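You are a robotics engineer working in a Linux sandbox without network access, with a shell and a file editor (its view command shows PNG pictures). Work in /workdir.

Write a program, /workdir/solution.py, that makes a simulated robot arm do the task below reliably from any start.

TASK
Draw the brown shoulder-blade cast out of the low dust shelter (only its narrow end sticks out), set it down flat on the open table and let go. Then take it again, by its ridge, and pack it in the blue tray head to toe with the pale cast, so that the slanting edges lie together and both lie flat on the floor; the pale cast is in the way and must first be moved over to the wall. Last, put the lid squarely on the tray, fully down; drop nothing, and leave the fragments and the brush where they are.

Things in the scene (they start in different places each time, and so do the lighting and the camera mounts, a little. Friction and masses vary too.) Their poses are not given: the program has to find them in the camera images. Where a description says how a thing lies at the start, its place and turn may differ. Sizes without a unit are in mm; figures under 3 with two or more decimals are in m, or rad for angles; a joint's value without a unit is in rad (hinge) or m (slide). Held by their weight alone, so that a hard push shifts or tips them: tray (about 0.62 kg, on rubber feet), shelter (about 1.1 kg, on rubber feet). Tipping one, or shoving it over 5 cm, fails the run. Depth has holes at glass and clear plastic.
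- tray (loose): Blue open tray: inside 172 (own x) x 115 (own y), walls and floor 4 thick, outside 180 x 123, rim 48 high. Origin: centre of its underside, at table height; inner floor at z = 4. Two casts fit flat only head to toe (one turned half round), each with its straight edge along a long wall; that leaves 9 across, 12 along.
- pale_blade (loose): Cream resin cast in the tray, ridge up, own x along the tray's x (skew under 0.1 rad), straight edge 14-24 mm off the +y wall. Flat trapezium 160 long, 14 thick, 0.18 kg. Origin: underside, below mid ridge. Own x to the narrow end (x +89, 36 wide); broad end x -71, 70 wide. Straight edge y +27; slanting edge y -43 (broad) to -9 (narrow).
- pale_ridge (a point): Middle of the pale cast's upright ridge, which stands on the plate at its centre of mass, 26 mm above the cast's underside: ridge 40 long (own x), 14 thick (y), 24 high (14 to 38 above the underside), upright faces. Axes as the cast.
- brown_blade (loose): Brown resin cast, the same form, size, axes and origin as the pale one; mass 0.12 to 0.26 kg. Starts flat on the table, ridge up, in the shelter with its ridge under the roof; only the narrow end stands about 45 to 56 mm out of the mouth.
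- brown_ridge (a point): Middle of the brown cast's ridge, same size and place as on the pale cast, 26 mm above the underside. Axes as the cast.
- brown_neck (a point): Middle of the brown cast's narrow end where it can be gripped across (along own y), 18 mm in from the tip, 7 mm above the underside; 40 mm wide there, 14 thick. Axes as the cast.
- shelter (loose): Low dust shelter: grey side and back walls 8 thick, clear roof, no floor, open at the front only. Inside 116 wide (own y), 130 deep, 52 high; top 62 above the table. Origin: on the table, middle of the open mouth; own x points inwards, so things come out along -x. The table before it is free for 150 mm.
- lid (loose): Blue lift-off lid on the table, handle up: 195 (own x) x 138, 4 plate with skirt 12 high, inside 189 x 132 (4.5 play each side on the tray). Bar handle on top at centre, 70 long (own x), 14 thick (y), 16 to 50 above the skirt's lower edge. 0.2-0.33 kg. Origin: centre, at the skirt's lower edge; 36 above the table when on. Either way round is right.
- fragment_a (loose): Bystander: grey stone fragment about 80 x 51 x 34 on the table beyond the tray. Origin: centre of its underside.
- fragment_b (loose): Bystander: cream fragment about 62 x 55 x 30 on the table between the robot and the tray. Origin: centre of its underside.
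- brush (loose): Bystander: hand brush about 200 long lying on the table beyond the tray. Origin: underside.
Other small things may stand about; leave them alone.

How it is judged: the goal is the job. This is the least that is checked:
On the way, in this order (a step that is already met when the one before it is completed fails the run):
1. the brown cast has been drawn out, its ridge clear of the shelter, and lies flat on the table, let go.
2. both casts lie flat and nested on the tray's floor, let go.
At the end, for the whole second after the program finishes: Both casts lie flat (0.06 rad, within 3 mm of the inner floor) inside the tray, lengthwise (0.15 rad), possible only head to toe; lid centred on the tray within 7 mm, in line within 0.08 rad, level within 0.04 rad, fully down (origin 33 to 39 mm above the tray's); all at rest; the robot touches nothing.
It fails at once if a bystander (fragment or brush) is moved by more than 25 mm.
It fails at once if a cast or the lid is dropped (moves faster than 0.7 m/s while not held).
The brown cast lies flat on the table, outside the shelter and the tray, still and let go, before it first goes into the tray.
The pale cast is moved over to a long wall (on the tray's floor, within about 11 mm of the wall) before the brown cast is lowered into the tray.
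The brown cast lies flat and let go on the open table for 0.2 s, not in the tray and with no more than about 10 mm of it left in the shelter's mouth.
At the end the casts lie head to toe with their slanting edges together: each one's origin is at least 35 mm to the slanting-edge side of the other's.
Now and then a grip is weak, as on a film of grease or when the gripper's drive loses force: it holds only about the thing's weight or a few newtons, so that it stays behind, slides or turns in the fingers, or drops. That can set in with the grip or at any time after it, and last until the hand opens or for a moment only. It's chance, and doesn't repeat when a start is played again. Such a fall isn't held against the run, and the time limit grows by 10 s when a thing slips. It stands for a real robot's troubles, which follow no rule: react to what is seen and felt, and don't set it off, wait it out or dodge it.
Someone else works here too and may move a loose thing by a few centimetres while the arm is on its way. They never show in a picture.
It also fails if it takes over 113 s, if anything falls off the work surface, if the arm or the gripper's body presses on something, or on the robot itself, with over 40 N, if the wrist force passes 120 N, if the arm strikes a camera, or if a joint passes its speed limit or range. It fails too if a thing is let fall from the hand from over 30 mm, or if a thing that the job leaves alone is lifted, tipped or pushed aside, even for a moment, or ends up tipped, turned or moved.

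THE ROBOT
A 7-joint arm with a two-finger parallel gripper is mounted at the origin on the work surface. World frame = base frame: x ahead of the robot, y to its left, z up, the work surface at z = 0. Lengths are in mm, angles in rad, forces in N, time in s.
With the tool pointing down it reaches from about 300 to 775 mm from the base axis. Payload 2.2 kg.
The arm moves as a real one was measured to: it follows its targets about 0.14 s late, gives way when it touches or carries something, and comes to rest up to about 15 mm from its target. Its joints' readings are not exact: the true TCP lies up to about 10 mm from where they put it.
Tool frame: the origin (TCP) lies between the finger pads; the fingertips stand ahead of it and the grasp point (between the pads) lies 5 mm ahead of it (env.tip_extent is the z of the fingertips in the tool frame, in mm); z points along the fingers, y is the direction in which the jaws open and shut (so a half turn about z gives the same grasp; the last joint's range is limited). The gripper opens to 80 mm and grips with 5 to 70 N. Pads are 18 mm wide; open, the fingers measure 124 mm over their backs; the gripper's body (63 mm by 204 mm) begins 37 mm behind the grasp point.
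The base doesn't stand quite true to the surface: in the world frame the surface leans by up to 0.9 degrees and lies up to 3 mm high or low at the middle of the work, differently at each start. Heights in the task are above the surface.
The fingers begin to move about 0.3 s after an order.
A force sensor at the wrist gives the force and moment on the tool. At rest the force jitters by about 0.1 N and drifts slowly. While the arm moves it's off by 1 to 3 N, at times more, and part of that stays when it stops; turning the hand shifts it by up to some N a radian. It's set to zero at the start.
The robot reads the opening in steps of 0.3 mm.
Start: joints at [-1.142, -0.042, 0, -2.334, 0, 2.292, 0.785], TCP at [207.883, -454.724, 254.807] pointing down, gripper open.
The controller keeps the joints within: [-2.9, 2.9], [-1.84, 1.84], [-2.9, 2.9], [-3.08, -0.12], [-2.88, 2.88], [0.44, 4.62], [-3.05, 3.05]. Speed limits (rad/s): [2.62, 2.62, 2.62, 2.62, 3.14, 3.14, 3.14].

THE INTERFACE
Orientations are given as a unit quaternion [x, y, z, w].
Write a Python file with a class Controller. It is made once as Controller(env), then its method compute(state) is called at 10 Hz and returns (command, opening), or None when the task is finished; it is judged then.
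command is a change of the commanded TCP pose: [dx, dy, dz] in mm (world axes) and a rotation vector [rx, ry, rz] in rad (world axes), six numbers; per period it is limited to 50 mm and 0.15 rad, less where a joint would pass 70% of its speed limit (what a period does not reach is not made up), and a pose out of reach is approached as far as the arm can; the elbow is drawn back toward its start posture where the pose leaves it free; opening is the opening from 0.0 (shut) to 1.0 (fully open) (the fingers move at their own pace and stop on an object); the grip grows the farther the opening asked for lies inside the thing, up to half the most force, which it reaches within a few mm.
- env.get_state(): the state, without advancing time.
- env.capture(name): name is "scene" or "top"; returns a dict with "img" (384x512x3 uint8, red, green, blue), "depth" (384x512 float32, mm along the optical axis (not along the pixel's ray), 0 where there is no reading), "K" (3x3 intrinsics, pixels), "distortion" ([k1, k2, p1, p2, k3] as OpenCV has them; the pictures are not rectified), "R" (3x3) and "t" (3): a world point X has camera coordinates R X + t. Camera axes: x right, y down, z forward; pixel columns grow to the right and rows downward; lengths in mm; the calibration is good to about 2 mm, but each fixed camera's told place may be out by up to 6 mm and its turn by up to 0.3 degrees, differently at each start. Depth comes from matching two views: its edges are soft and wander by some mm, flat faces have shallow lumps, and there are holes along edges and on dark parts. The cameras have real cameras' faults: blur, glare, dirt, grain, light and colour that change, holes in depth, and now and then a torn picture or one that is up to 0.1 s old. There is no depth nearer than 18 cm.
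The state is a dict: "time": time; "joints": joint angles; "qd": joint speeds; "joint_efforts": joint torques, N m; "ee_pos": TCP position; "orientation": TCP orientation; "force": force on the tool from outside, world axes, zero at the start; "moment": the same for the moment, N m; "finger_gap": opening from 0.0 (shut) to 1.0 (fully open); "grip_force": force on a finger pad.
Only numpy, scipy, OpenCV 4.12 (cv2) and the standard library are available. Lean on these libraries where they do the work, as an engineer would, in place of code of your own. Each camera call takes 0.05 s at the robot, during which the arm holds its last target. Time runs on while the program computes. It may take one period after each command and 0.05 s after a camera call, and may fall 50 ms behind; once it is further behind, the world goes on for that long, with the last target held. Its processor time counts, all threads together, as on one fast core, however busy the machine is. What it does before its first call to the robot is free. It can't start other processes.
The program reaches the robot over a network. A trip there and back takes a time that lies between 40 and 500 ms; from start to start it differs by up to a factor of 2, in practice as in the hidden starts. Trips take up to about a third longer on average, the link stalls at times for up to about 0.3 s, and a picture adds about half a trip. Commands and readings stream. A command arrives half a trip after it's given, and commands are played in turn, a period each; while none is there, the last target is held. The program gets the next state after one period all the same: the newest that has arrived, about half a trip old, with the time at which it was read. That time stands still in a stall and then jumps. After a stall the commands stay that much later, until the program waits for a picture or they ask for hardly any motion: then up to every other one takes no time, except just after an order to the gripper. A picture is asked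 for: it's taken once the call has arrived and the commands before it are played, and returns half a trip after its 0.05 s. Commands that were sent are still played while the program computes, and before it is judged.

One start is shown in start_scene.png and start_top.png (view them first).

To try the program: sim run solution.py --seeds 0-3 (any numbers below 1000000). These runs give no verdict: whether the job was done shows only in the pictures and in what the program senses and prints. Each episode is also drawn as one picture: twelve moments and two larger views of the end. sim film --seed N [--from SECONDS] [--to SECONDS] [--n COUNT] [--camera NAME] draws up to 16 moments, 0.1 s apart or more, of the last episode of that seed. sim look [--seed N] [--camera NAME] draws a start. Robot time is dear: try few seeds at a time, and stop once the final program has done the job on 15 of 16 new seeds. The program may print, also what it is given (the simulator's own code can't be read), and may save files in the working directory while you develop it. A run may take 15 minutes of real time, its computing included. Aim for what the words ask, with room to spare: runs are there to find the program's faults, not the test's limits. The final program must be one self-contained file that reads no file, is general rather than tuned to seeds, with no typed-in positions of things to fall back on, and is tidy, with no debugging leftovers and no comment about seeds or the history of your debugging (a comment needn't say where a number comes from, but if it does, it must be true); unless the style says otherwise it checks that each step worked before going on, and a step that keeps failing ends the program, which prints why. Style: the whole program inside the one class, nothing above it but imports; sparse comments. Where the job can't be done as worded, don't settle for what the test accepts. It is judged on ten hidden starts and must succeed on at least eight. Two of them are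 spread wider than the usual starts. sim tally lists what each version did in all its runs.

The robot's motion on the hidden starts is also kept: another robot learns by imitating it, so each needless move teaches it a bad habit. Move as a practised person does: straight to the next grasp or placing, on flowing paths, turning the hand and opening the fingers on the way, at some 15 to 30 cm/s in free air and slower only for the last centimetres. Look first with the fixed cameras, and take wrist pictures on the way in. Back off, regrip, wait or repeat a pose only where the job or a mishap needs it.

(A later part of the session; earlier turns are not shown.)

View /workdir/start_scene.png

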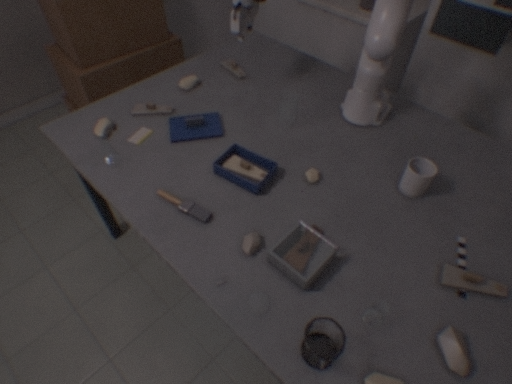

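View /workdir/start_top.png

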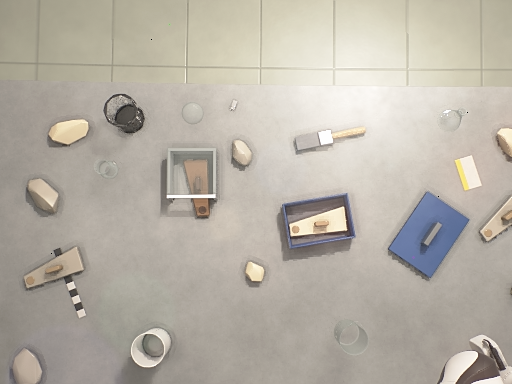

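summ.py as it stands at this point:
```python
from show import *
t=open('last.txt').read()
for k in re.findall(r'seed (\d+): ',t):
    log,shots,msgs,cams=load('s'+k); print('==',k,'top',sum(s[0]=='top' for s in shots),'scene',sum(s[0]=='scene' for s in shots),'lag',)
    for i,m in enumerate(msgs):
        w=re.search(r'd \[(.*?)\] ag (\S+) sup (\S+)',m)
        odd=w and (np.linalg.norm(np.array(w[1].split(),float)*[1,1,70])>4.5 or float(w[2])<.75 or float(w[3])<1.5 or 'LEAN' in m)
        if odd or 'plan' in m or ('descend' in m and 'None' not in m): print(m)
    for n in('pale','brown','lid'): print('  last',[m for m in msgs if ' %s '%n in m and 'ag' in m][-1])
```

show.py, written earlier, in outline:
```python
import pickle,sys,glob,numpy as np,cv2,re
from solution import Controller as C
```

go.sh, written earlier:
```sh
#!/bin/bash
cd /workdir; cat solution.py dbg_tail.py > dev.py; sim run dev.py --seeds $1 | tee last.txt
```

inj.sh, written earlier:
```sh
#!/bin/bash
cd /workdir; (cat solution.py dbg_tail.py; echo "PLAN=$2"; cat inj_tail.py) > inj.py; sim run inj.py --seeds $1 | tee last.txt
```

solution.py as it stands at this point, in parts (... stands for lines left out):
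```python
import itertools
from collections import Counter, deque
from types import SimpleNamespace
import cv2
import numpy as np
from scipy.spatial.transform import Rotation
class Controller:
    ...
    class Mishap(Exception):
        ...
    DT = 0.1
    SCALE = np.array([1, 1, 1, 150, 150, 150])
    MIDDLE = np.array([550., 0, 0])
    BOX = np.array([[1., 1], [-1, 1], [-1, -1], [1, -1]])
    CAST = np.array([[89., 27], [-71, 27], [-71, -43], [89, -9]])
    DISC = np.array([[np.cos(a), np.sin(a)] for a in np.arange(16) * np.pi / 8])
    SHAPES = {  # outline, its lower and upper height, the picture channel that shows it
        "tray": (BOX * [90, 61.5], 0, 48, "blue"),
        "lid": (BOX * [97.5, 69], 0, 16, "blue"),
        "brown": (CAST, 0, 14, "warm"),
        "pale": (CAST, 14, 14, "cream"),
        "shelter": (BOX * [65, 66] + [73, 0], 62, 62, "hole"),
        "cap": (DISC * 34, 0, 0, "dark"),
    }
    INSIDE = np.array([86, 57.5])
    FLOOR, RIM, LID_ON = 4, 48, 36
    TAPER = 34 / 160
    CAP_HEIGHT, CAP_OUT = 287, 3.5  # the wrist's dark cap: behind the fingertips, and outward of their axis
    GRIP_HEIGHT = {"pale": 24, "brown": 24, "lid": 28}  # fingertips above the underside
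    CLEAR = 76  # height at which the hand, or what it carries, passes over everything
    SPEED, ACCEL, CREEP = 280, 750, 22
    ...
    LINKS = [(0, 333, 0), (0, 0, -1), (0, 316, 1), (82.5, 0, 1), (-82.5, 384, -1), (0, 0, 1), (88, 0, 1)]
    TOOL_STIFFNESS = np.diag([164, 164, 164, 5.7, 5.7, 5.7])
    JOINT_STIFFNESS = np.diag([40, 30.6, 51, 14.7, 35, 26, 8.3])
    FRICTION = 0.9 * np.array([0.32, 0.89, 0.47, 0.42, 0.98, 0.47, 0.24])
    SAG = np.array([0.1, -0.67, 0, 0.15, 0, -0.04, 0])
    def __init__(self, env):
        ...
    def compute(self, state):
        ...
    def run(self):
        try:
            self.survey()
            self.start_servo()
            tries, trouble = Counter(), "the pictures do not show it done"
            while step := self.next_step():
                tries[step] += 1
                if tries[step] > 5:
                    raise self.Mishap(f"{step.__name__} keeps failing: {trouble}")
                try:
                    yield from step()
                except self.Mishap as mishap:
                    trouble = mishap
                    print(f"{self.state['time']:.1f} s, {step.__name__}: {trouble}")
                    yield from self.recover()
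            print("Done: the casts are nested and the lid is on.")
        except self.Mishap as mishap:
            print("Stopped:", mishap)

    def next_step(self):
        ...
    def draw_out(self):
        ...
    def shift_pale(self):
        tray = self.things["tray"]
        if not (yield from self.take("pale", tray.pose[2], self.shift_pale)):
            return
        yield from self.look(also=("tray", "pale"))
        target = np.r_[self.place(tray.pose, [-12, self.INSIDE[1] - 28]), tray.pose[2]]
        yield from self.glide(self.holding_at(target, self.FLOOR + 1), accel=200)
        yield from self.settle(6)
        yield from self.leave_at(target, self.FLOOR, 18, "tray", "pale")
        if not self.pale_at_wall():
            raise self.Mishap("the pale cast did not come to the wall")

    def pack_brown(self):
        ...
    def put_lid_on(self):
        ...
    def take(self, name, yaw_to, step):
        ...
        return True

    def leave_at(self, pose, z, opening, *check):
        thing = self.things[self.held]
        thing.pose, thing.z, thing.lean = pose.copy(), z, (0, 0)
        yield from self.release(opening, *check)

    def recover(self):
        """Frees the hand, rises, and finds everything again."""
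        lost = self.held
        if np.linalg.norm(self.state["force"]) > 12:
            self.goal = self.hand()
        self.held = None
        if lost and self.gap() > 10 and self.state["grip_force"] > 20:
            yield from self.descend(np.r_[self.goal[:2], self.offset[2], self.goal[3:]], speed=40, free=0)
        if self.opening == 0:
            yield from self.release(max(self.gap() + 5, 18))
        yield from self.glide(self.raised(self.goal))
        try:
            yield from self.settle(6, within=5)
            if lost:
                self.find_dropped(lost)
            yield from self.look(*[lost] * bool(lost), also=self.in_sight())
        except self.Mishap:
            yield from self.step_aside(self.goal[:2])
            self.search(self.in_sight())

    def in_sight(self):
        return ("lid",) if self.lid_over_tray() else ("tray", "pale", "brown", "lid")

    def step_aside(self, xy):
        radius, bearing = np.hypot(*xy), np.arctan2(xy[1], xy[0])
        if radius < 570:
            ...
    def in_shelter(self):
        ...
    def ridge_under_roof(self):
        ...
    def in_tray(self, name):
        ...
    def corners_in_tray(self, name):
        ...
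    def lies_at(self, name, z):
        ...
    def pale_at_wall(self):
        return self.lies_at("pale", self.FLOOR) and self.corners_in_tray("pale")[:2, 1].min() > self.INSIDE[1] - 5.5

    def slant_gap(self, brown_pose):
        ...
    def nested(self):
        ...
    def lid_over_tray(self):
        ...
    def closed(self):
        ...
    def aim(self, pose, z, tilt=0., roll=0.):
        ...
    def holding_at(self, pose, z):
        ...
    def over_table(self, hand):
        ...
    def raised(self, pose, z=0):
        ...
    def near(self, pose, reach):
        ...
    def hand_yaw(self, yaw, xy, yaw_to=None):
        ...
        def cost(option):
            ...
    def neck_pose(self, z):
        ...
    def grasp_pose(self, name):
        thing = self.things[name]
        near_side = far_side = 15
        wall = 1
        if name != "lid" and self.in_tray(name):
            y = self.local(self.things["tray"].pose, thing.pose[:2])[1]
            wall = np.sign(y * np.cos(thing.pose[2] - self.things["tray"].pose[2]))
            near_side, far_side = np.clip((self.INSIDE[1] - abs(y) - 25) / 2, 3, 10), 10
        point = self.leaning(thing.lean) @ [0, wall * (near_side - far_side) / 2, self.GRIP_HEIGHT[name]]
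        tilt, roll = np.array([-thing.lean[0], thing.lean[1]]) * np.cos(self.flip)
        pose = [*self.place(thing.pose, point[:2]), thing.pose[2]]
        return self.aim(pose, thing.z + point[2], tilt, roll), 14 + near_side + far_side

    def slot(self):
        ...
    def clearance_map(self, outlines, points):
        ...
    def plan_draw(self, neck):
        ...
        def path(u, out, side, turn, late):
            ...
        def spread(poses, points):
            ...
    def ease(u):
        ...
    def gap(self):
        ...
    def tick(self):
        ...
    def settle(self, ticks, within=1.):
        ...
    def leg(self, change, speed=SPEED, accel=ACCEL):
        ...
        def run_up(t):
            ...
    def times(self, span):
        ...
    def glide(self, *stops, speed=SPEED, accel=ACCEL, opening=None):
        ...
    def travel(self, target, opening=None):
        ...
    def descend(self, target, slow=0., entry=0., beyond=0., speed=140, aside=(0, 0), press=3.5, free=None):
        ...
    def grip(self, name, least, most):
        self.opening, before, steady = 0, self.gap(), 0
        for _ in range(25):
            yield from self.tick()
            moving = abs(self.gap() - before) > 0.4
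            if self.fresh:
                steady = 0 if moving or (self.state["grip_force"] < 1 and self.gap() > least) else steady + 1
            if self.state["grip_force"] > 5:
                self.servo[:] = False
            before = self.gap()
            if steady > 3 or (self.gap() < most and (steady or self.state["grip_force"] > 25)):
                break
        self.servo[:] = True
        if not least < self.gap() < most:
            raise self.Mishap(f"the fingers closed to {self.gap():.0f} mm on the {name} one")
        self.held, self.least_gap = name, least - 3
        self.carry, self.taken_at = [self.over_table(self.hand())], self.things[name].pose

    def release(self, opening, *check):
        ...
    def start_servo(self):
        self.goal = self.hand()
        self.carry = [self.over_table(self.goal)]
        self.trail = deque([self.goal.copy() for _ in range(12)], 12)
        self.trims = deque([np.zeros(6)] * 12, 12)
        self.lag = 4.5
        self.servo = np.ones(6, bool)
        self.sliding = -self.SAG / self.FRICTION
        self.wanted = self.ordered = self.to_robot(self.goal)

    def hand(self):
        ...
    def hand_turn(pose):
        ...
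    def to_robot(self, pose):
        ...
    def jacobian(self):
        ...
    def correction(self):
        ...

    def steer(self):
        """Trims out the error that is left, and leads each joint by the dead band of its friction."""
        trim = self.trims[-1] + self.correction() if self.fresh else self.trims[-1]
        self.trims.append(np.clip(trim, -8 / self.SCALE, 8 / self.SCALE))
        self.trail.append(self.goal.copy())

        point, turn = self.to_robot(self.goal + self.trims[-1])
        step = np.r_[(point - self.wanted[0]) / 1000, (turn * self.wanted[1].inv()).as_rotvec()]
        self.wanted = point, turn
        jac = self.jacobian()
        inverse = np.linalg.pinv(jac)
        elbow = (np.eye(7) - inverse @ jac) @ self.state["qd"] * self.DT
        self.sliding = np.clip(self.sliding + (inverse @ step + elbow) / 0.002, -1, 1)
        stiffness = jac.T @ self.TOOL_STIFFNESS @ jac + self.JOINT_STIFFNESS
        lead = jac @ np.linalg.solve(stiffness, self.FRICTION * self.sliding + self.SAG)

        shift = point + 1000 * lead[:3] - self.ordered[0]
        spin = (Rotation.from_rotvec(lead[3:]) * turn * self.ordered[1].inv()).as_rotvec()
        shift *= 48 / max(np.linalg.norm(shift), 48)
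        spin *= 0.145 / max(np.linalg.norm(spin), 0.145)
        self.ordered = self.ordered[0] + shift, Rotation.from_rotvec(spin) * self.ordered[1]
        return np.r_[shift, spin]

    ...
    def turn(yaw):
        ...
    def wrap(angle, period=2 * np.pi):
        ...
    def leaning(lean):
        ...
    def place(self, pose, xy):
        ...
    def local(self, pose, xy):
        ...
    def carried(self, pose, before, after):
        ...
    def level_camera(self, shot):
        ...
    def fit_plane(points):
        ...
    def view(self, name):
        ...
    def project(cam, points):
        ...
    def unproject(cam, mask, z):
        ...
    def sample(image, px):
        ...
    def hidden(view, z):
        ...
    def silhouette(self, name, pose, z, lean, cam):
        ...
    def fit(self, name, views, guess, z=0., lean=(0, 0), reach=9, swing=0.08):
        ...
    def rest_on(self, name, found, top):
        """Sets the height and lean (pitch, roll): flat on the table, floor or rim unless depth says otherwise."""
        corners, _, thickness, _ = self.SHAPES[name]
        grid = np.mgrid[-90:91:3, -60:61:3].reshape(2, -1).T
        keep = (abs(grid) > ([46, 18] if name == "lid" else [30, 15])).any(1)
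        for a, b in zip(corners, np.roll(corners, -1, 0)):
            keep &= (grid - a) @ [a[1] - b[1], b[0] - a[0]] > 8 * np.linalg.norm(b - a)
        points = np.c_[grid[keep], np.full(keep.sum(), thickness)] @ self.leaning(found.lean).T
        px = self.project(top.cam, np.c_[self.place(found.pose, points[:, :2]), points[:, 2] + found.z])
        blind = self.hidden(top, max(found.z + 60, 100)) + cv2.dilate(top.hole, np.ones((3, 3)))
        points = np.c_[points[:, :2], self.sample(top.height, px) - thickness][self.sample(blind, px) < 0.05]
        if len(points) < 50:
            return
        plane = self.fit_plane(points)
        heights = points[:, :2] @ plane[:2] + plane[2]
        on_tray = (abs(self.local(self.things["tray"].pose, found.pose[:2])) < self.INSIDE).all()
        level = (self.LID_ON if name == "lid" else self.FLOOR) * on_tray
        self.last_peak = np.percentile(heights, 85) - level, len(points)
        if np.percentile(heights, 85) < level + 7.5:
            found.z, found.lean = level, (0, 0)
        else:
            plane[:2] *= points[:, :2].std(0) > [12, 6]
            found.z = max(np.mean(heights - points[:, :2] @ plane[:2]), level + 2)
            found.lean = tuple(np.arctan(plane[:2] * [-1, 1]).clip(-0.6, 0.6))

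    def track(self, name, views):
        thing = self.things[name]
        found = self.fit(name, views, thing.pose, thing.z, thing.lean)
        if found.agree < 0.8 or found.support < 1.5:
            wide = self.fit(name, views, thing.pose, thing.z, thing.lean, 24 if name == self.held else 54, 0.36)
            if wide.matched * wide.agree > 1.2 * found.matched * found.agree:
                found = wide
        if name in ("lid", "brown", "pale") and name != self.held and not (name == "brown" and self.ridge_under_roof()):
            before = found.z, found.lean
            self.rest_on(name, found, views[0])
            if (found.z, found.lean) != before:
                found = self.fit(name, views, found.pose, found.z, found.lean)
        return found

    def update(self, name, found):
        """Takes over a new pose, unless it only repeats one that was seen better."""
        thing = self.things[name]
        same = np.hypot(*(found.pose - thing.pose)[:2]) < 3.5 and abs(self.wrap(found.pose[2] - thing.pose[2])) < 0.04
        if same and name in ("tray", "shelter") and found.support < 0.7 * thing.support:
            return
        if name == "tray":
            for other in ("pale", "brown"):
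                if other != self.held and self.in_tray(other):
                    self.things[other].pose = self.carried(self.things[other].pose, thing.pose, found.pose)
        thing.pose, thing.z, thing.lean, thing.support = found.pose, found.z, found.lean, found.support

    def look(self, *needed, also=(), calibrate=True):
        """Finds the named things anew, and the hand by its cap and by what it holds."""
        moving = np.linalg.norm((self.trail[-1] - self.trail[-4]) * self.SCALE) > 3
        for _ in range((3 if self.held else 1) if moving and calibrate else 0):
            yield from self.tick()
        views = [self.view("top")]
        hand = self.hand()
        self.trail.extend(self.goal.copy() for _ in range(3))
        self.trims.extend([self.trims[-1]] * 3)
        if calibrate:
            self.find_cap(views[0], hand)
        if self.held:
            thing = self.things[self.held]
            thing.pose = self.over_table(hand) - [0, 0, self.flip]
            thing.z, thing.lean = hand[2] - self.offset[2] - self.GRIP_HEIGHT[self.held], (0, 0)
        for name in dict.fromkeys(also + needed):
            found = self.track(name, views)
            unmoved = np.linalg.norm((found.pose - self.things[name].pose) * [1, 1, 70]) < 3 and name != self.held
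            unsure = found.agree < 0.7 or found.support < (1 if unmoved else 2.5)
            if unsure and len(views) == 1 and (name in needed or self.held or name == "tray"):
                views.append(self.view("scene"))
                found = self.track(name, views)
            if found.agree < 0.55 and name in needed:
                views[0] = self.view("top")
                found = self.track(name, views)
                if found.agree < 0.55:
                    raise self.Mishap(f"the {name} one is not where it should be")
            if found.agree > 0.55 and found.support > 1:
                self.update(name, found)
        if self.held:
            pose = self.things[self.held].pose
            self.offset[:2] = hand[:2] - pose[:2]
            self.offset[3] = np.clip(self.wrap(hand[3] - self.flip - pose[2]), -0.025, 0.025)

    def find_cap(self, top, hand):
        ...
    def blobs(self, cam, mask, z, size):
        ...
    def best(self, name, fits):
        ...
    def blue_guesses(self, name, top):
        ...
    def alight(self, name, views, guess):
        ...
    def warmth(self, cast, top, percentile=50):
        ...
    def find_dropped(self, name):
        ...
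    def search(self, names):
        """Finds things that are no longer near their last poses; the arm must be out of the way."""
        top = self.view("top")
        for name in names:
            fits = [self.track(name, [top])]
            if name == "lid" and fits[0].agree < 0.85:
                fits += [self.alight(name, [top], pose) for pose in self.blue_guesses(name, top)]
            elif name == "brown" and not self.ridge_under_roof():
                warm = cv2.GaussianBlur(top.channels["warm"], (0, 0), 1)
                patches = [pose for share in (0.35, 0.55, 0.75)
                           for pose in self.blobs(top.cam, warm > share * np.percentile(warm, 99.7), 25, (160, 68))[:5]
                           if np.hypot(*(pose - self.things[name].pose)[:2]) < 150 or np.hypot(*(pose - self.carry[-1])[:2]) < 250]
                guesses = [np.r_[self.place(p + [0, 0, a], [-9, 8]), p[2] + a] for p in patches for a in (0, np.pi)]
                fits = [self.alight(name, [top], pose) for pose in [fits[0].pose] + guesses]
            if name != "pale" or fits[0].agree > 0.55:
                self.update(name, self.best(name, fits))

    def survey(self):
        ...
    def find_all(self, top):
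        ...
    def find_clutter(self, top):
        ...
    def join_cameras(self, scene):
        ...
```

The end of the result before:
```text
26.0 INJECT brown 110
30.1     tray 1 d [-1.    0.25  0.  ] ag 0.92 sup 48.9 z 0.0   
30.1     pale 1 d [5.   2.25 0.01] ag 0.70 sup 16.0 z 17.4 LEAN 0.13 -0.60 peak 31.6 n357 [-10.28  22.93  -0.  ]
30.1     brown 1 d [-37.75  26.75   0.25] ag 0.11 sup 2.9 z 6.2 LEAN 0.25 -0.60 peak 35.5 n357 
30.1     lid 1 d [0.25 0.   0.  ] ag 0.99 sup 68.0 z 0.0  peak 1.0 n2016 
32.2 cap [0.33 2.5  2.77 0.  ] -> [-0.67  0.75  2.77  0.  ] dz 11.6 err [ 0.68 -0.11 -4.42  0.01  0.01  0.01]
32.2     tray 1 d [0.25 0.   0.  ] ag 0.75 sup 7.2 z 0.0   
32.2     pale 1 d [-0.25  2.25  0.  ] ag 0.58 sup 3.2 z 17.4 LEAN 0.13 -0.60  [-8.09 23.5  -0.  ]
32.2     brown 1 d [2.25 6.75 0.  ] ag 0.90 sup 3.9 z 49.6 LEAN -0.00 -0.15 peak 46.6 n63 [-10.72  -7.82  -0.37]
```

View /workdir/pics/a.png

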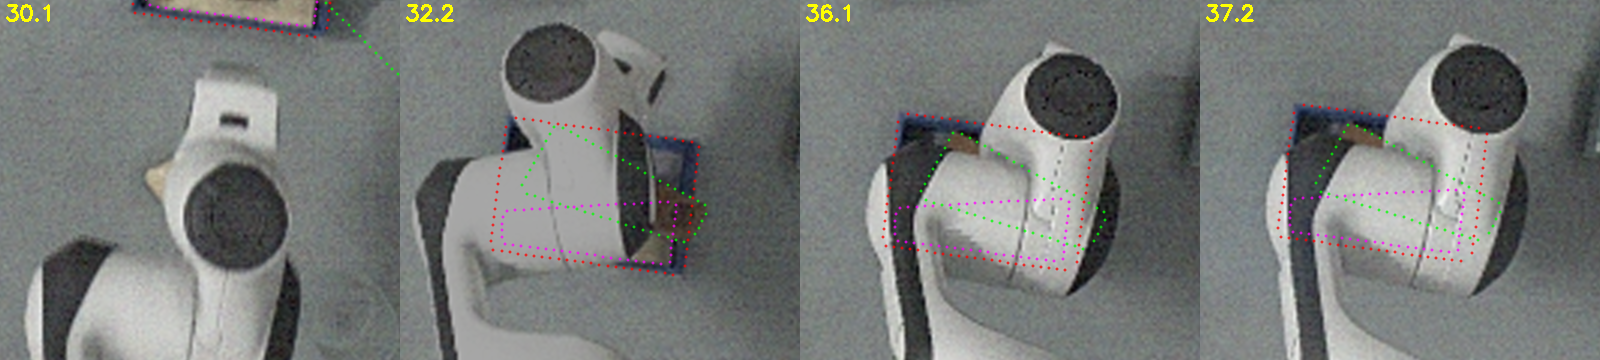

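```bash
cd /workdir; python3 - <<'E'
s=open('solution.py').read()
def R(a,b):
    global s
    assert s.count(a)>=1,a
    s=s.replace(a,b)
def B(a,b,new):
    global s
    i=s.index(a); j=s.index(b,i); s=s[:i]+new+s[j:]
R('''        points = np.c_[points[:, :2], self.sample(top.height, px) - thickness][self.sample(blind, px) < 0.05]
        if len(points) < 50:
            return
''','''        shown, measured = self.sample(blind, px) < 0.05, self.sample(top.height, px)
        if shown.sum() < 50 or (shown.mean() < 0.6 and any(found.lean)
                                and abs(np.median((measured - points[:, 2] - found.z)[shown])) < 9):
            return
        points = np.c_[points[:, :2], measured - thickness][shown]
''')
B("    def track(","    def look(",'''    def track(self, name, views):
        thing = self.things[name]
        found = self.fit(name, views, thing.pose, thing.z, thing.lean)
        if found.agree < 0.8 or found.support < 1.5:
            wide = self.fit(name, views, thing.pose, thing.z, thing.lean, 21 if name in (self.held, "pale") else 54, 0.36)
            if wide.agree > 0.6 and wide.support > 2.5 and wide.matched * wide.agree > 1.2 * found.matched * found.agree:
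                found = wide
        if name != self.held and (name == "lid" or name == "brown" and not self.ridge_under_roof()):
            before = found.z, found.lean
            self.rest_on(name, found, views[0])
            if (found.z, found.lean) != before:
                found = self.fit(name, views, found.pose, found.z, found.lean)
        return found

    def update(self, name, found):
        """Takes over a new pose, unless it only repeats one that was seen better."""
        thing = self.things[name]
        change = np.linalg.norm([*(found.pose - thing.pose)[:2], 70 * self.wrap(found.pose[2] - thing.pose[2]),
                                 found.z - thing.z])
        if change < (10 if any(thing.lean) else 4) and found.support < 0.7 * thing.support:
            return
        if name == "tray":
            for other in ("pale", "brown"):
                if other != self.held and self.in_tray(other):
                    self.things[other].pose = self.carried(self.things[other].pose, thing.pose, found.pose)
        thing.pose, thing.z, thing.lean, thing.support = found.pose, found.z, found.lean, found.support

''')
R('''        self.carry, self.taken_at = [''','''        self.things[name].support = 0
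        self.carry, self.taken_at = [''')
R('''        thing.pose, thing.z, thing.lean = pose.copy(), z, (0, 0)''','''        thing.pose, thing.z, thing.lean, thing.support = pose.copy(), z, (0, 0), 0''')
R('''            thing.z, thing.lean = hand[2] - self.offset[2] - self.GRIP_HEIGHT[self.held], (0, 0)''','''            thing.z, thing.lean, thing.support = hand[2] - self.offset[2] - self.GRIP_HEIGHT[self.held], (0, 0), 0''')
R('''return self.lies_at("pale", self.FLOOR) and self.corners''','return self.corners')
R("yield from self.recover()","yield from self.recover(clear_view=not self.held and tries[step] > 1)")
R('''    def recover(self):
        """Frees the hand, rises, and finds everything again."""''','''    def recover(self, clear_view):
        """Frees the hand, rises, and finds everything again, stepping out of the picture if need be."""''')
B("        try:\n            yield from self.settle(6, within=5)","    def in_sight",'''        if not clear_view:
            yield from self.settle(6, within=5)
            try:
                if lost and lost != "pale":
                    self.find_dropped(lost)
                else:
                    yield from self.look(also=self.in_sight())
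                return
            except self.Mishap as mishap:
                print(f"Stepping aside to look: {mishap}")
        yield from self.step_aside(self.goal[:2])
        self.search(self.in_sight())

''')
R('''            if name != "pale" or fits[0].agree > 0.55:''','''            if name in ("lid", "brown") or fits[0].agree > 0.7:''')
R("if found.agree > 0.55 and found.support > 1:","if found.agree > (0.55 if name in needed else 0.7) and found.support > 1:")
R("        if tries[step] > 5:","        if tries[step] > 6:")
open('solution.py','w').write(s)
E
./inj.sh 12,13 '[("brown",190),("brown",110),("lid",100)]'; python3 summ.py
```

```text
seed 12: ran (58.18 s, 1.48 s of it while the program computed)
  peaks (forces smoothed over 0.04 s; joint_speed as a share of its limit): {'wrist_N': 10.32, 'joint_speed': 0.38}
  printed:
    21.7 s, pack_brown: the brown one slipped from the fingers
    29.7 s, pack_brown: the brown one slipped from the fingers
    Stepping aside to look: the brown one cannot be found
    38.9 s, put_lid_on: the lid one slipped from the fingers
    46.5 s, put_lid_on: the lid one slipped from the fingers
    Done: the casts are nested and the lid is on.
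    /workdir/data/r1799215645234251685.pkl
seed 13: ran (58.09 s, 2.77 s of it while the program computed)
  peaks (forces smoothed over 0.04 s; joint_speed as a share of its limit): {'wrist_N': 11.63, 'joint_speed': 0.72}
  printed:
    19.9 s, pack_brown: the brown one slipped from the fingers
    26.5 s, pack_brown: the brown one slipped from the fingers
    Stepping aside to look: the brown one is out of sight
    33.9 s, pack_brown: the fingers closed to 1 mm on the brown one
    40.3 s, pack_brown: the fingers closed to 1 mm on the brown one
    46.9 s, pack_brown: the fingers closed to 1 mm on the brown one
    53.7 s, pack_brown: the fingers closed to 1 mm on the brown one
    Stopped: pack_brown keeps failing: the fingers closed to 1 mm on the brown one
    /workdir/data/r1799215645235308016.pkl
seed 12 drawn, picture: /workdir/pics/film_48_12.png
seed 13 drawn, picture: /workdir/pics/film_48_13.png
2 run
== 12 top 20 scene 6 lag
3.3 plan [-126.07   19.49    0.  ] (5, np.False_)
5.0 descend 6.3 err [ 0.24 -1.24  6.34  0.01 -0.   -0.01] F [-5.21  1.67  9.3 ]
8.0     brown 1 d [-0.25  4.25  0.05] ag 0.99 sup 15.0 z 0.0  peak 3.8 n255 
25.4     brown 1 d [-0.25  0.25  0.  ] ag 0.92 sup 3.2 z 29.6 LEAN 0.24 -0.30  
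29.6     brown 1 d [-5.25 -6.25  0.  ] ag 0.78 sup 2.8 z 75.9   [  8.43 -21.46  -0.01]
33.6     brown 1 d [ 7.   -4.25  0.01] ag 0.99 sup 26.3 z 4.0  peak 1.0 n346 [  5.64 -29.16   0.01]
45.9     lid 1 d [-3.25 -2.5  -0.01] ag 0.66 sup 12.7 z 79.2   [42.14  1.22 -0.01]
46.2     lid 2 d [-2.5  -2.25 -0.01] ag 0.49 sup 12.8 z 79.2   [42.53  0.53 -0.01]
46.2     tray 2 d [-1. -1.  0.] ag 0.70 sup 26.2 z 0.0   
49.4     lid 1 d [0.25 0.5  0.  ] ag 0.98 sup 9.4 z 39.1 LEAN 0.08 -0.03  [42.32 -3.63 -0.01]
54.7 descend 0.6 err [-0.68 -0.86  0.58  0.01 -0.   -0.01] F [-0.88 -0.05  1.82]
  last 41.8     pale 1 d [0. 0. 0.] ag 0.99 sup 26.3 z 4.0   [-10.49  28.27  -0.01]
  last 41.8     brown 1 d [-0.25  0.    0.  ] ag 0.99 sup 26.3 z 4.0  peak -0.5 n357 [  5.97 -29.45   0.01]
  last 56.7     lid 1 d [-0.75 -0.25  0.  ] ag 0.99 sup 14.5 z 36.0  peak 0.4 n280 [-0.39  0.69  0.  ]
== 13 top 19 scene 4 lag
2.9 plan [-117.52   24.19    0.  ] (5, np.False_)
4.6 descend 4.4 err [ 0.07  0.08  4.35 -0.    0.    0.  ] F [-4.01  2.13  7.81]
29.8     brown 1 d [ 1.75 -2.25 -0.11] ag 0.02 sup -0.0 z 0.0  peak -15.2 n357 
32.0     pale 1 d [0.5  1.25 0.  ] ag 0.84 sup 0.9 z 4.0   [-9.38 27.1  -0.01]
32.0     brown 1 d [-0.25 -0.25  0.  ] ag 0.79 sup 14.1 z 53.1 LEAN -0.12 0.60  [-45.17   2.32  -0.82]
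36.5     brown 1 d [12.25 15.75  0.34] ag 0.83 sup 24.7 z 48.9 LEAN -0.18 0.60 peak 54.8 n356 [-27.54  -7.74  -0.48]
38.5     brown 1 d [0.25 0.5  0.  ] ag 0.82 sup 15.0 z 49.1 LEAN -0.17 0.60  [-27.12  -7.83  -0.49]
42.9     pale 1 d [-0.25  1.    0.02] ag 0.74 sup 17.1 z 4.0   [-9.73 27.81  0.01]
42.9     brown 1 d [ 2.   23.25  0.11] ag 0.90 sup 23.2 z 38.7 LEAN -0.28 -0.60 peak 54.2 n357 [-4.37 -6.18 -0.37]
45.0     tray 1 d [-0.5   0.25  0.01] ag 0.71 sup 2.4 z 0.0   
45.0     pale 1 d [-0.5   0.75 -0.  ] ag 0.45 sup 2.6 z 4.0   [-10.02  28.02  -0.01]
45.0     brown 1 d [0.   1.75 0.  ] ag 0.87 sup 6.3 z 46.6 LEAN -0.30 -0.60  [-1.84 -5.25 -0.37]
49.5     pale 1 d [-0.25  0.75  0.03] ag 0.72 sup 16.9 z 4.0   [-9.98 27.78  0.02]
49.5     brown 1 d [-0.25  0.    0.  ] ag 0.93 sup 24.2 z 45.6 LEAN -0.31 -0.60 peak 48.9 n357 [-3.61 -5.27 -0.37]
51.6     tray 1 d [-0.5   0.    0.01] ag 0.68 sup 2.6 z 0.0   
51.9     pale 2 d [0.25 1.75 0.  ] ag 0.46 sup 6.2 z 4.0   [-8.92 27.43 -0.  ]
51.9     brown 2 d [1.   1.25 0.  ] ag 0.88 sup 15.1 z 45.4 LEAN -0.32 -0.60  [-2.33 -6.3  -0.38]
56.4     brown 1 d [-0.25  0.    0.  ] ag 0.93 sup 23.1 z 47.3 LEAN -0.30 -0.60 peak 50.9 n357 [-3.76 -5.25 -0.38]
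  last 56.4     pale 1 d [-0.5   1.25  0.02] ag 0.75 sup 17.1 z 4.0   [-9.52 28.1   0.02]
  last 56.4     brown 1 d [-0.25  0.    0.  ] ag 0.93 sup 23.1 z 47.3 LEAN -0.30 -0.60 peak 50.9 n357 [-3.76 -5.25 -0.38]
  last 56.4     lid 1 d [0. 0. 0.] ag 0.99 sup 68.0 z 0.0  peak 1.0 n2016
```

```bash
cd /workdir; cat > clear.py <<'E'
from show import *
log,shots,msgs,cams=load(sys.argv[1]); V=C.__new__(C); ims=[]
for t in sys.argv[2:]:
    n,c,st,items=min(shots,key=lambda s:abs(s[2]['time']-float(t))); p=[i for i in items if i[0]=='tray'][-1][1]; u=V.project(cams[n],np.r_[p[:2],30])
    z=cv2.applyColorMap(np.uint8(np.clip((np.median(c['depth'][150:300])-c['depth'])*2.5+20,0,255)),20)
    ims.append(np.vstack([cv2.resize(cv2.getRectSubPix(a,(100,90),tuple(map(float,u))),None,fx=5,fy=5,interpolation=cv2.INTER_CUBIC) for a in (c['img'][...,::-1].copy(),z)]))
cv2.imwrite('pics/a.png',np.hstack(ims))
E
python3 clear.py s13 29.8 36.5 49.5
```

View /workdir/pics/a.png

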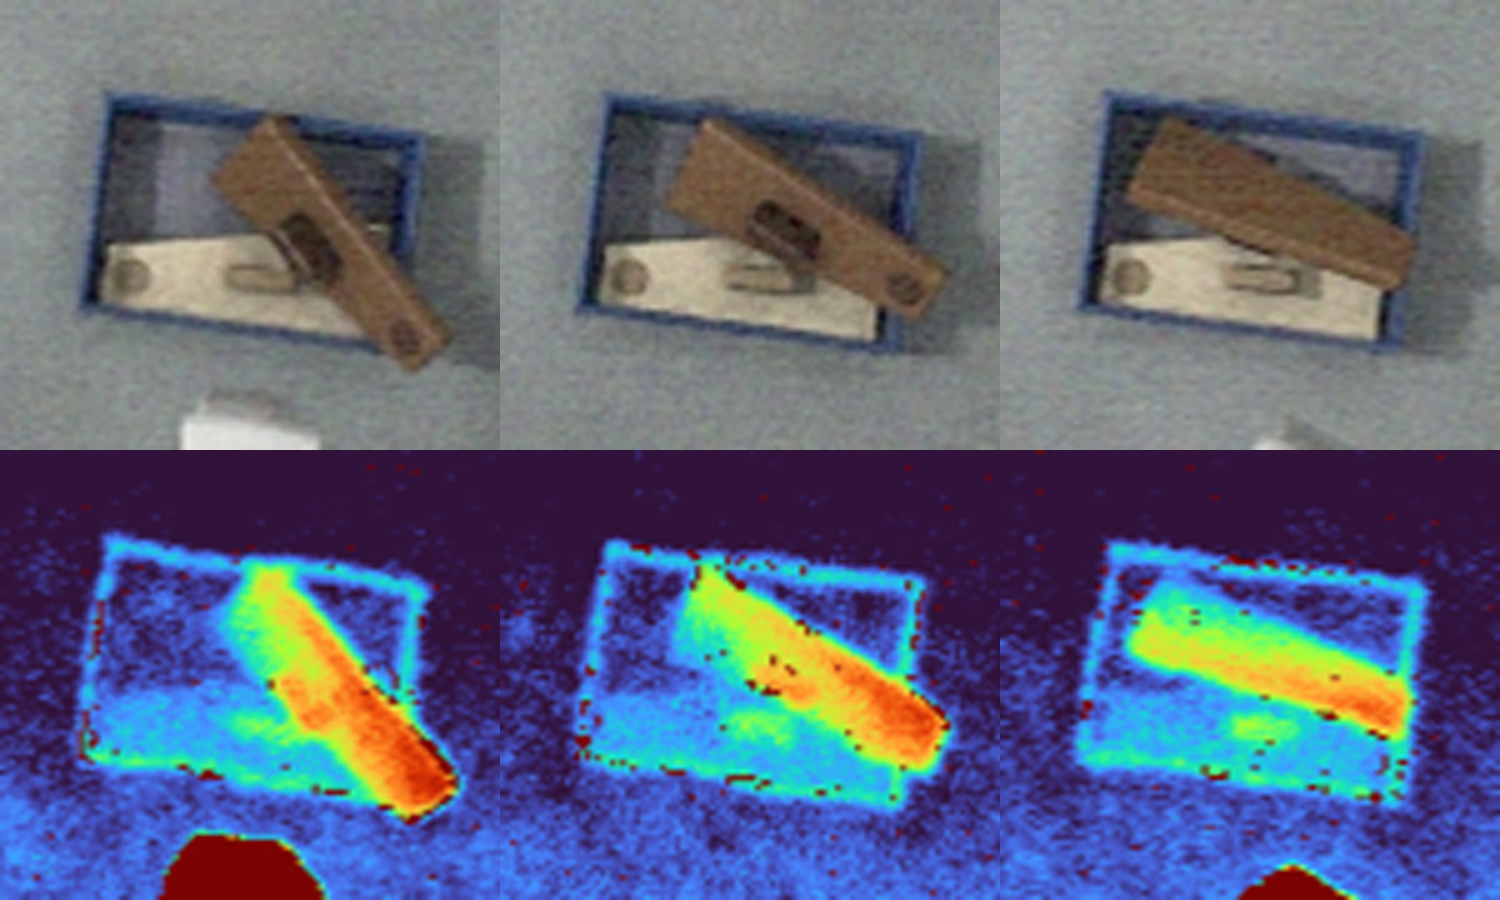

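```bash
cd /workdir; python3 show.py s12 l 12.5 16.3; python3 - <<'E'
from show import *
for f in sorted(glob.glob('data/r*.pkl'))[5:]:
    log,shots,msgs,cams=load(f); cap=None; out=[]
    for m in msgs:
        if ' cap ' in m: cap=np.array(re.search(r'-> \[(.*?)\]',m)[1].split(),float)
        if 'held offset' in m: out.append((np.array(re.search(r'\[(.*?)\]',m)[1].split(),float)-cap)[:2])
    qd=np.array([abs(l[0]['qd'])/[2.62,2.62,2.62,2.62,3.14,3.14,3.14] for l in log]); i,j=np.unravel_index(qd.argmax(),qd.shape)
    print(*out[:3],'| qd %.2f joint %d t %.1f'%(qd.max(),j+1,log[i][0]['time']))
E
```

```text
12.6 [602.8  60.7  31.4] [ 1.8  1.3 -2.   0.   0.1 -0. ] trim [0.8 1.6 0.4] F [-0.2  0.7 -1. ] 0 13.8 35
13.1 [601.2  61.   31.5] [ 3.5  1.  -2.1 -0.1  0.1 -0. ] trim [0.5 1.5 0.8] F [-0.1  0.5 -0.8] 0 13.8 31
13.2 [597.6  61.6  31.7] [ 7.1  0.4 -2.3 -0.3  0.1 -0. ] trim [0.2 1.3 1.1] F [-0.1  0.6 -0.8] 0 13.8 31
13.3 [592.6  62.4  31.9] [12.  -0.4 -2.5 -0.7  0.1 -0. ] trim [0.2 1.3 1.3] F [-0.2  0.6 -0.9] 0 13.8 31
13.4 [587.6  63.2  32.1] [17.  -1.3 -2.7 -1.   0.2  0. ] trim [0.2 1.3 1.4] F [-0.1  0.6 -1.1] 0 13.8 31
13.5 [584.1  63.8  32.3] [20.2 -2.  -2.9 -1.1  0.2  0. ] trim [0.2 1.3 1.5] F [ 0.1  0.2 -1.2] 0 13.8 31
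13.6 [582.4  64.1  32.4] [20.4 -2.4 -3.  -0.8  0.  -0.1] trim [0.2 1.3 1.7] F [ 1.  -0.4 -0.8] 0 13.8 31
13.7 [582.1  64.1  32.4] [17.5 -1.8 -3.  -0.4 -0.2 -0.3] trim [0.2 1.3 2.1] F [-0.  -0.7 -1. ] 0 13.8 31
13.8 [582.1  64.1  32.4] [12.9 -0.3 -3.  -0.3 -0.  -0.1] trim [0.2 1.3 2.5] F [ 0.3 -0.2 -1.4] 0 13.8 31
13.9 [582.1  64.1  32.4] [ 8.   0.7 -2.9 -0.1  0.1  0.1] trim [0.2 1.3 2.8] F [ 0.3 -0.1 -0.5] 0 13.8 31
14.0 [582.1  64.1  32.4] [ 4.   1.  -2.8 -0.1  0.1  0.3] trim [0.2 1.3 3.1] F [ 0.6  0.1 -2.1] 0 13.8 31
14.1 [582.1  64.1  32.4] [ 1.6  0.9 -2.4 -0.1  0.1  0.4] trim [0.2 1.3 3.2] F [ 0.7 -0.1 -1.5] 0 13.8 31
14.2 [582.1  64.1  32.4] [ 0.7  0.6 -1.7 -0.2  0.1  0.4] trim [0.2 1.1 3.2] F [-0.2 -0.2 -1.6] 0 13.8 31
14.3 [582.1  64.1  32.4] [ 0.6  0.4 -1.1 -0.3  0.   0.3] trim [0.1 1.1 3.2] F [ 0.2 -0.1 -1.4] 0 13.8 31
14.4 [582.1  64.1  32.4] [ 0.8  0.3 -0.6 -0.3  0.   0.3] trim [0.1 1.1 3.2] F [ 0.1  0.1 -1.6] 18 13.8 31
14.5 [582.1  64.1  32.4] [ 0.6  0.2 -0.6 -0.2  0.   0.1] trim [0.1 1.1 3.2] F [ 0.2  0.1 -1.6] 18 13.8 31
15.0 [582.1  64.1  33.7] [ 0.9  0.3 -1.5 -0.2  0.   0. ] trim [-0.1  1.1  3.2] F [ 0.1 -0.6 -0.4] 18 16.2 0
15.1 [582.1  64.1  40.7] [ 1.6  0.3 -7.3 -0.2  0.1 -0.2] trim [-0.5  1.1  3. ] F [ 0.1 -0.5 -0.4] 18 17.8 0
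15.2 [582.1  64.1  54.6] [  2.1   0.3 -19.9  -0.2   0.1  -0.4] trim [-1.   1.1  3. ] F [-0.4  0.5 -0.5] 18 17.8 0
15.3 [582.   63.8  71.1] [  2.4   0.5 -35.8  -0.1   0.2  -0.4] trim [-1.3  1.1  3. ] F [-0.2 -0.3 -0.3] 18 18.1 0
15.4 [580.8  61.   83.4] [  3.6   3.3 -47.6   1.3   0.3  -0.5] trim [-1.5  1.1  3. ] F [-0.1 -0.3 -0.8] 44 18.1 0
15.5 [577.6  53.5  88.5] [  7.1  11.2 -50.5   5.2   0.4  -0.4] trim [-1.7  1.   3. ] F [ 0.3  0.8 -0.8] 44 18.1 0
15.6 [572.   40.5  88.6] [ 13.1  24.3 -44.   11.8   0.5  -0. ] trim [-1.7  1.   3. ] F [-0.4  0.3 -2.1] 44 18.1 0
15.7 [564.4  22.6  88. ] [ 21.9  41.6 -30.9  20.7   0.5   0.1] trim [-1.7  1.   3. ] F [-0.3 -0.7  0.9] 44 18.1 0
15.8 [555.5   2.   87.2] [ 31.5  60.4 -12.8  30.2   0.5   0.1] trim [-1.7  1.   3. ] F [-0.1  1.2 -0.8] 44 18.1 0
15.9 [546.5 -19.   86.5] [39.4 76.6  0.5 38.7  0.4 -0.2] trim [-1.7  1.   3. ] F [-0.3  0.5  0.5] 44 18.1 0
16.0 [537.5 -40.   85.8] [44.1 87.8  8.4 44.6  0.4 -0.5] trim [-1.5  0.9  2.5] F [1.5 1.1 1.8] 44 21.4 0
16.1 [528.5 -61.1  85. ] [45.6 94.2  9.8 48.2  0.1 -0.2] trim [-1.3  0.7  2.1] F [0.5 1.  0.6] 44 30.3 0
16.2 [519.5 -82.1  84.3] [45.8 96.7  7.8 49.8 -0.2  0. ] trim [-1.1  0.6  1.8] F [ 1.   0.9 -0.9] 44 40.0 0
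16.3 [ 510.5 -103.1   83.5] [44.8 94.9  5.  49.6 -0.4  0.1] trim [-0.9  0.5  1.6] F [ 0.3 -0.4  1.2] 44 43.5 0
[-0.8  0.8] [1.  2.8] [0.5 1. ] | qd 0.56 joint 7 t 10.8
[-0.2 -0.8] [ 2.2 -1.5] [1.  0.5] | qd 0.39 joint 7 t 6.1
[-1.  0.] [0.2 2. ] [0.8 4. ] | qd 0.52 joint 7 t 11.0
[-0.5 -4. ] [3.5 1.2] [0.  1.8] | qd 0.25 joint 7 t 7.0
[-2.5 -1. ] | qd 0.38 joint 4 t 32.4
[-1.5 -2. ] [ 0.8 -1.8] [-0.5 -4. ] | qd 0.31 joint 4 t 54.3
[-1.7 -0.5] | qd 0.25 joint 4 t 10.3
[-0.5  0.2] | qd 0.47 joint 4 t 31.6
[-1.7 -0.8] [5.2 6.2] [0. 0.] | qd 0.38 joint 4 t 32.7
[-1.2  0.5] | qd 0.72 joint 4 t 55.5
```

```bash
cd /workdir; python3 - <<'E'
s=open('solution.py').read()
def R(a,b):
    global s
    assert s.count(a)>=1,a
    s=s.replace(a,b)
R('''        yield from self.look(also=("tray", "pale"))
''','')
R("self.INSIDE[1] - 28])","self.INSIDE[1] - 27])")
R('''            found.z = max(np.mean(heights - points[:, :2] @ plane[:2]), level + 2)
            found.lean = tuple(np.arctan(plane[:2] * [-1, 1]).clip(-0.6, 0.6))
''','''            pitch = -np.arctan(plane[0])
            found.lean = tuple(np.clip([pitch, np.arctan(plane[1] * np.cos(pitch))], -0.95, 0.95))
            middle = np.mean(heights - points[:, :2] @ plane[:2]) + thickness
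            found.z = max(middle - thickness / np.cos(found.lean).prod(), level + 2)
''')
R('''        point = self.leaning(thing.lean) @ [0, wall * (near_side - far_side) / 2, self.GRIP_HEIGHT[name]]
        tilt, roll = np.array([-thing.lean[0], thing.lean[1]]) * np.cos(self.flip)
''','''        lean = np.clip(thing.lean, -0.45, 0.45)  # any more and the hand's body would come down on the tray
        point = self.leaning(thing.lean) @ [0, wall * (near_side - far_side) / 2, self.GRIP_HEIGHT[name] + 7]
        point -= 7 * self.leaning(lean)[:, 2]
        tilt, roll = lean * [-1, 1] * np.cos(self.flip)
''')
R('''if name != "lid" and self.in_tray(name):''','''if name != "lid" and self.in_tray(name) and thing.z < 20:''')
R('''        shift *= 48 / max(np.linalg.norm(shift), 48)
        spin *= 0.145 / max(np.linalg.norm(spin), 0.145)
''','''        effort = abs(inverse @ np.r_[shift / 1000, spin]) / (0.62 * self.DT * self.JOINT_SPEED)
        excess = max(1, effort.max(), np.linalg.norm(shift) / 48, np.linalg.norm(spin) / 0.145)
        shift, spin = shift / excess, spin / excess
''')
R("    SAG = np","    JOINT_SPEED = np.array([2.62] * 4 + [3.14] * 3)\n    SAG = np")
R('''        self.trims.append(np.clip(trim, -8 / self.SCALE, 8 / self.SCALE))
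''','''        self.trims.append(np.clip(trim, -8 / self.SCALE, 8 / self.SCALE))
        self.drift = np.clip(self.drift + trim - self.trims[-1], -40 / self.SCALE, 40 / self.SCALE)
''')
R("self.goal + self.trims[-1])","self.goal + self.trims[-1] + self.drift)")
R("        self.lag = 4.5","        self.drift = np.zeros(6)  # makes up for orders that the arm's controller cut short\n        self.lag = 4.5")
open('solution.py','w').write(s)
E
./go.sh 30-35; python3 summ.py
```

```text
seed 30: ran (32.49 s, 2.54 s of it while the program computed)
  peaks (forces smoothed over 0.04 s; joint_speed as a share of its limit): {'wrist_N': 1.15, 'joint_speed': 0.49}
  printed:
    5.9 s, draw_out: the brown one is not where it should be
    8.2 s, draw_out: the brown one is not where it should be
    13.3 s, draw_out: the brown one is not where it should be
    18.5 s, draw_out: the brown one is not where it should be
    23.7 s, draw_out: the brown one is not where it should be
    28.8 s, draw_out: the brown one is not where it should be
    Stopped: draw_out keeps failing: the brown one is not where it should be
    /workdir/data/r1799215795326395759.pkl
seed 31: ran (38.03 s, 0.5 s of it while the program computed)
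  peaks (forces smoothed over 0.04 s; joint_speed as a share of its limit): {'wrist_N': 10.69, 'joint_speed': 0.41}; upsets: ['lid was moved 18 mm at 25.9 s']
  printed:
    Done: the casts are nested and the lid is on.
    /workdir/data/r1799215795437559819.pkl
seed 32: ran (38.8 s, 0.33 s of it while the program computed)
  peaks (forces smoothed over 0.04 s; joint_speed as a share of its limit): {'wrist_N': 14.94, 'joint_speed': 0.58}
  printed:
    Done: the casts are nested and the lid is on.
    /workdir/data/r1799215795197822267.pkl
seed 33: ran (35.04 s, 0.29 s of it while the program computed)
  peaks (forces smoothed over 0.04 s; joint_speed as a share of its limit): {'wrist_N': 12.65, 'joint_speed': 0.26}; upsets: ['lid was moved 18 mm at 24.5 s']
  printed:
    Done: the casts are nested and the lid is on.
    /workdir/data/r1799215795342805321.pkl
seed 34: ran (39.38 s, 0.52 s of it while the program computed)
  peaks (forces smoothed over 0.04 s; joint_speed as a share of its limit): {'wrist_N': 15.05, 'joint_speed': 0.54}
  printed:
    Done: the casts are nested and the lid is on.
    /workdir/data/r1799215837642236106.pkl
seed 35: ran (43.44 s, 0.94 s of it while the program computed)
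  peaks (forces smoothed over 0.04 s; joint_speed as a share of its limit): {'wrist_N': 17.34, 'joint_speed': 0.51}; upsets: ['lid was moved 22 mm at 10.7 s']
  printed:
    19.8 s, pack_brown: the brown one slipped from the fingers
    Stepping aside to look: the brown one is out of sight
    Done: the casts are nested and the lid is on.
    /workdir/data/r1799215839782006256.pkl
seed 30 drawn, picture: /workdir/pics/film_54_30.png
seed 31 drawn, picture: /workdir/pics/film_54_31.png
seed 32 drawn, picture: /workdir/pics/film_54_32.png
seed 33 drawn, picture: /workdir/pics/film_54_33.png
seed 34 drawn, picture: /workdir/pics/film_54_34.png
seed 35 drawn, picture: /workdir/pics/film_54_35.png
6 run
== 30 top 19 scene 7 lag
5.0     brown 1 d [-1.5  -2.75  0.  ] ag 0.57 sup 13.3 z 0.0   
5.4     brown 2 d [-1.25  0.    0.  ] ag 0.48 sup 17.0 z 0.0   
5.9     brown 2 d [-1.25  0.    0.  ] ag 0.53 sup 17.0 z 0.0   
6.5     brown 1 d [-1.5  -2.75  0.  ] ag 0.57 sup 13.1 z 0.0   
7.4     brown 1 d [-0.5  -0.25  0.  ] ag 0.57 sup 10.8 z 0.0   
7.7     brown 2 d [-0.5  0.5 -0. ] ag 0.52 sup 18.0 z 0.0   
8.2     brown 2 d [-1.25  0.    0.  ] ag 0.53 sup 18.1 z 0.0   
10.4     brown 1 d [0. 0. 0.] ag 0.69 sup 22.2 z 0.0   
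12.5     brown 1 d [-1.75 -2.75  0.  ] ag 0.57 sup 13.5 z 0.0   
12.9     brown 2 d [-1.25  0.    0.  ] ag 0.50 sup 18.1 z 0.0   
13.3     brown 2 d [-1.  0. -0.] ag 0.46 sup 17.6 z 0.0   
15.5     brown 1 d [0. 0. 0.] ag 0.66 sup 22.2 z 0.0   
17.6     brown 1 d [-1.75 -2.75  0.  ] ag 0.57 sup 10.0 z 0.0   
18.0     brown 2 d [-1.  0. -0.] ag 0.49 sup 17.0 z 0.0   
18.5     brown 2 d [ 0.    0.25 -0.  ] ag 0.50 sup 16.2 z 0.0   
20.8     brown 1 d [0. 0. 0.] ag 0.65 sup 22.1 z 0.0   
22.9     brown 1 d [-0.5 -0.5  0. ] ag 0.57 sup 10.2 z 0.0   
23.3     brown 2 d [ 0.    0.25 -0.  ] ag 0.50 sup 17.0 z 0.0   
23.7     brown 2 d [ 0.25  1.75 -0.01] ag 0.55 sup 17.8 z 0.0   
25.9     brown 1 d [0. 0. 0.] ag 0.64 sup 22.0 z 0.0   
28.0     brown 1 d [-0.75 -0.5   0.  ] ag 0.57 sup 11.8 z 0.0   
28.4     brown 2 d [-1.  0.  0.] ag 0.52 sup 18.1 z 0.0   
28.8     brown 2 d [-0.5  0.5 -0. ] ag 0.50 sup 17.6 z 0.0   
31.0     brown 1 d [0. 0. 0.] ag 0.68 sup 22.2 z 0.0   
  last 31.0     pale 1 d [-0.25  0.    0.  ] ag 0.99 sup 26.3 z 4.0   [-11.56  11.15   0.01]
  last 31.0     brown 1 d [0. 0. 0.] ag 0.68 sup 22.2 z 0.0   
  last 31.0     lid 1 d [0. 0. 0.] ag 0.99 sup 68.0 z 0.0  peak 0.4 n2016 
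== 31 top 12 scene 2 lag
3.1     brown 1 d [0.25 0.75 0.  ] ag 0.58 sup 12.6 z 0.0   
3.5     brown 2 d [-0.25  0.25  0.  ] ag 0.51 sup 15.0 z 0.0   
4.0     brown 2 d [-0.5  0.   0. ] ag 0.56 sup 17.8 z 0.0   
4.0 plan [-119.26   14.95    0.  ] (5, np.False_)
5.8 descend 3.4 err [ 0.3  -0.45  3.43  0.   -0.   -0.  ] F [-5.94  1.54 13.01]
22.6     brown 1 d [-1.  -4.5  0. ] ag 0.97 sup 6.2 z 74.2   [  3.05 -23.8   -0.  ]
24.3 descend 0.4 err [ 0.53  0.44  0.37 -0.01  0.    0.  ] F [-2.92 -0.34  2.88]
27.5     lid 1 d [ 0.75 14.75 -0.04] ag 0.85 sup 3.2 z 0.0  peak 5.3 n56 
34.7 descend -1.0 err [-0.2   0.34 -1.05  0.   -0.    0.  ] F [-1.06 -0.51  1.84]
  last 27.5     pale 1 d [ 0.   -1.25  0.  ] ag 0.99 sup 26.3 z 4.0   [-12.46  28.74  -0.  ]
  last 27.5     brown 1 d [-1. -1.  0.] ag 0.81 sup 26.2 z 4.0  peak 0.4 n357 [  6.71 -25.47   0.  ]
  last 36.6     lid 1 d [-0.5  1.   0. ] ag 0.98 sup 12.9 z 36.0  peak -0.1 n312 [0.99 0.52 0.  ]
== 32 top 11 scene 1 lag
4.9 plan [-119.2    -7.95    0.  ] (5, np.False_)
6.7 descend 3.5 err [ 0.39  1.11  3.53 -0.    0.    0.  ] F [-3.01 -2.92  7.25]
24.7 descend 0.4 err [ 0.42 -0.74  0.36  0.    0.    0.  ] F [-3.01  0.45  4.77]
35.4 descend -1.9 err [-0.22 -0.85 -1.85  0.   -0.   -0.  ] F [-0.56  0.84  0.82]
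  last 28.4     pale 1 d [-1.25  0.75  0.  ] ag 0.99 sup 26.3 z 4.0   [-9.29 28.79 -0.01]
  last 28.4     brown 1 d [-0.75 -2.    0.  ] ag 0.98 sup 26.3 z 4.0  peak 2.7 n357 [  9.41 -29.43   0.  ]
  last 37.4     lid 1 d [ 2.75 -1.75  0.  ] ag 0.99 sup 12.5 z 36.0  peak 0.1 n439 [-1.44 -2.92  0.  ]
== 33 top 11 scene 1 lag
3.0 plan [-118.02   -2.12    0.  ] (5, np.False_)
4.8 descend 3.1 err [ 0.15  0.31  3.13 -0.    0.    0.  ] F [-4.15  1.68  6.83]
22.9 descend -0.4 err [-1.26 -0.74 -0.4   0.   -0.01  0.  ] F [-6.09 -2.45  8.97]
25.6     lid 1 d [14.75  4.25  0.01] ag 0.98 sup 13.3 z 0.0  peak 0.4 n534 
31.9 descend -1.8 err [-0.45  0.9  -1.79  0.   -0.   -0.  ] F [-0.49 -0.68  0.83]
  last 25.6     pale 1 d [-0.75 -0.25 -0.  ] ag 0.99 sup 26.3 z 4.0   [-10.68  26.91  -0.01]
  last 25.6     brown 1 d [-1.25 -2.25  0.  ] ag 0.97 sup 26.3 z 4.0  peak 1.2 n357 [  5.99 -25.33   0.  ]
  last 33.7     lid 1 d [0.25 0.25 0.  ] ag 0.99 sup 27.0 z 36.0  peak -0.3 n512 [ 0.28 -0.21  0.  ]
== 34 top 12 scene 2 lag
4.7     brown 1 d [-0.5   0.25 -0.  ] ag 0.60 sup 7.4 z 0.0   
5.0     brown 2 d [-0.75  0.25 -0.  ] ag 0.54 sup 15.7 z 0.0   
5.4     brown 2 d [-0.75  0.25 -0.  ] ag 0.55 sup 15.7 z 0.0   
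5.4 plan [-118.94  -19.08    0.  ] (5, np.False_)
7.3 descend 1.5 err [-0.28  0.7   1.47 -0.   -0.    0.  ] F [-4.14 -3.15  8.61]
23.8     brown 1 d [ 1.  -4.5  0. ] ag 0.97 sup 4.1 z 75.7   [  4.63 -25.57  -0.01]
25.9 descend -1.4 err [ 1.33  0.33 -1.44  0.    0.   -0.  ] F [-1.18 -0.27  2.39]
36.1 descend -0.6 err [-0.19 -0.38 -0.6  -0.    0.    0.  ] F [-0.89 -0.3   2.01]
  last 29.4     pale 1 d [-1.5  0.5  0. ] ag 0.99 sup 26.3 z 4.0   [-10.51  27.6   -0.01]
  last 29.4     brown 1 d [-1.   -0.75  0.  ] ag 0.98 sup 26.3 z 4.0  peak 0.8 n357 [  8.07 -27.6    0.  ]
  last 38.0     lid 1 d [1.5 0.5 0. ] ag 0.99 sup 33.3 z 36.0  peak -0.7 n658 [ 0.36 -1.54  0.  ]
== 35 top 14 scene 2 lag
3.9     brown 1 d [-0.5  -0.25  0.  ] ag 0.73 sup 11.5 z 0.0   
3.9 plan [-121.56  -20.95    0.  ] (5, np.False_)
5.7 descend 2.8 err [-0.28  0.59  2.84 -0.   -0.    0.  ] F [-1.46  1.26  3.31]
8.4     brown 1 d [ 8.75 -2.   -0.02] ag 0.99 sup 17.0 z 0.0  peak 7.1 n277 
22.8     brown 1 d [5.25 0.5  0.  ] ag 0.99 sup 26.3 z 0.0  peak 3.0 n357 
22.8     lid 1 d [  3.75 -22.25   0.  ] ag 0.99 sup 68.0 z 0.0  peak 0.3 n2016 
29.7     brown 1 d [ 1.   -4.75  0.  ] ag 0.97 sup 11.8 z 74.5   [  2.93 -21.93  -0.01]
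31.4 descend 1.2 err [-0.14 -0.65  1.18 -0.    0.    0.  ] F [-2.23 -1.07  3.15]
38.0     lid 1 d [-0.25  4.75  0.  ] ag 0.99 sup 29.3 z 74.7   [-39.67  -3.71   0.01]
40.3 descend -2.3 err [ 0.4  -0.82 -2.25 -0.   -0.   -0.  ] F [-0.58  0.27  1.39]
  last 34.0     pale 1 d [ 0.25 -1.75 -0.01] ag 0.99 sup 9.5 z 4.0   [-13.36  26.47  -0.01]
  last 34.0     brown 1 d [ 0.5 -1.  -0. ] ag 0.95 sup 17.0 z 4.0  peak 1.8 n291 [  7.77 -26.05   0.  ]
  last 42.0     lid 1 d [ 1.25 -0.5  -0.  ] ag 0.99 sup 28.6 z 36.0  peak 1.8 n500 [-0.81 -1.07 -0.  ]
```

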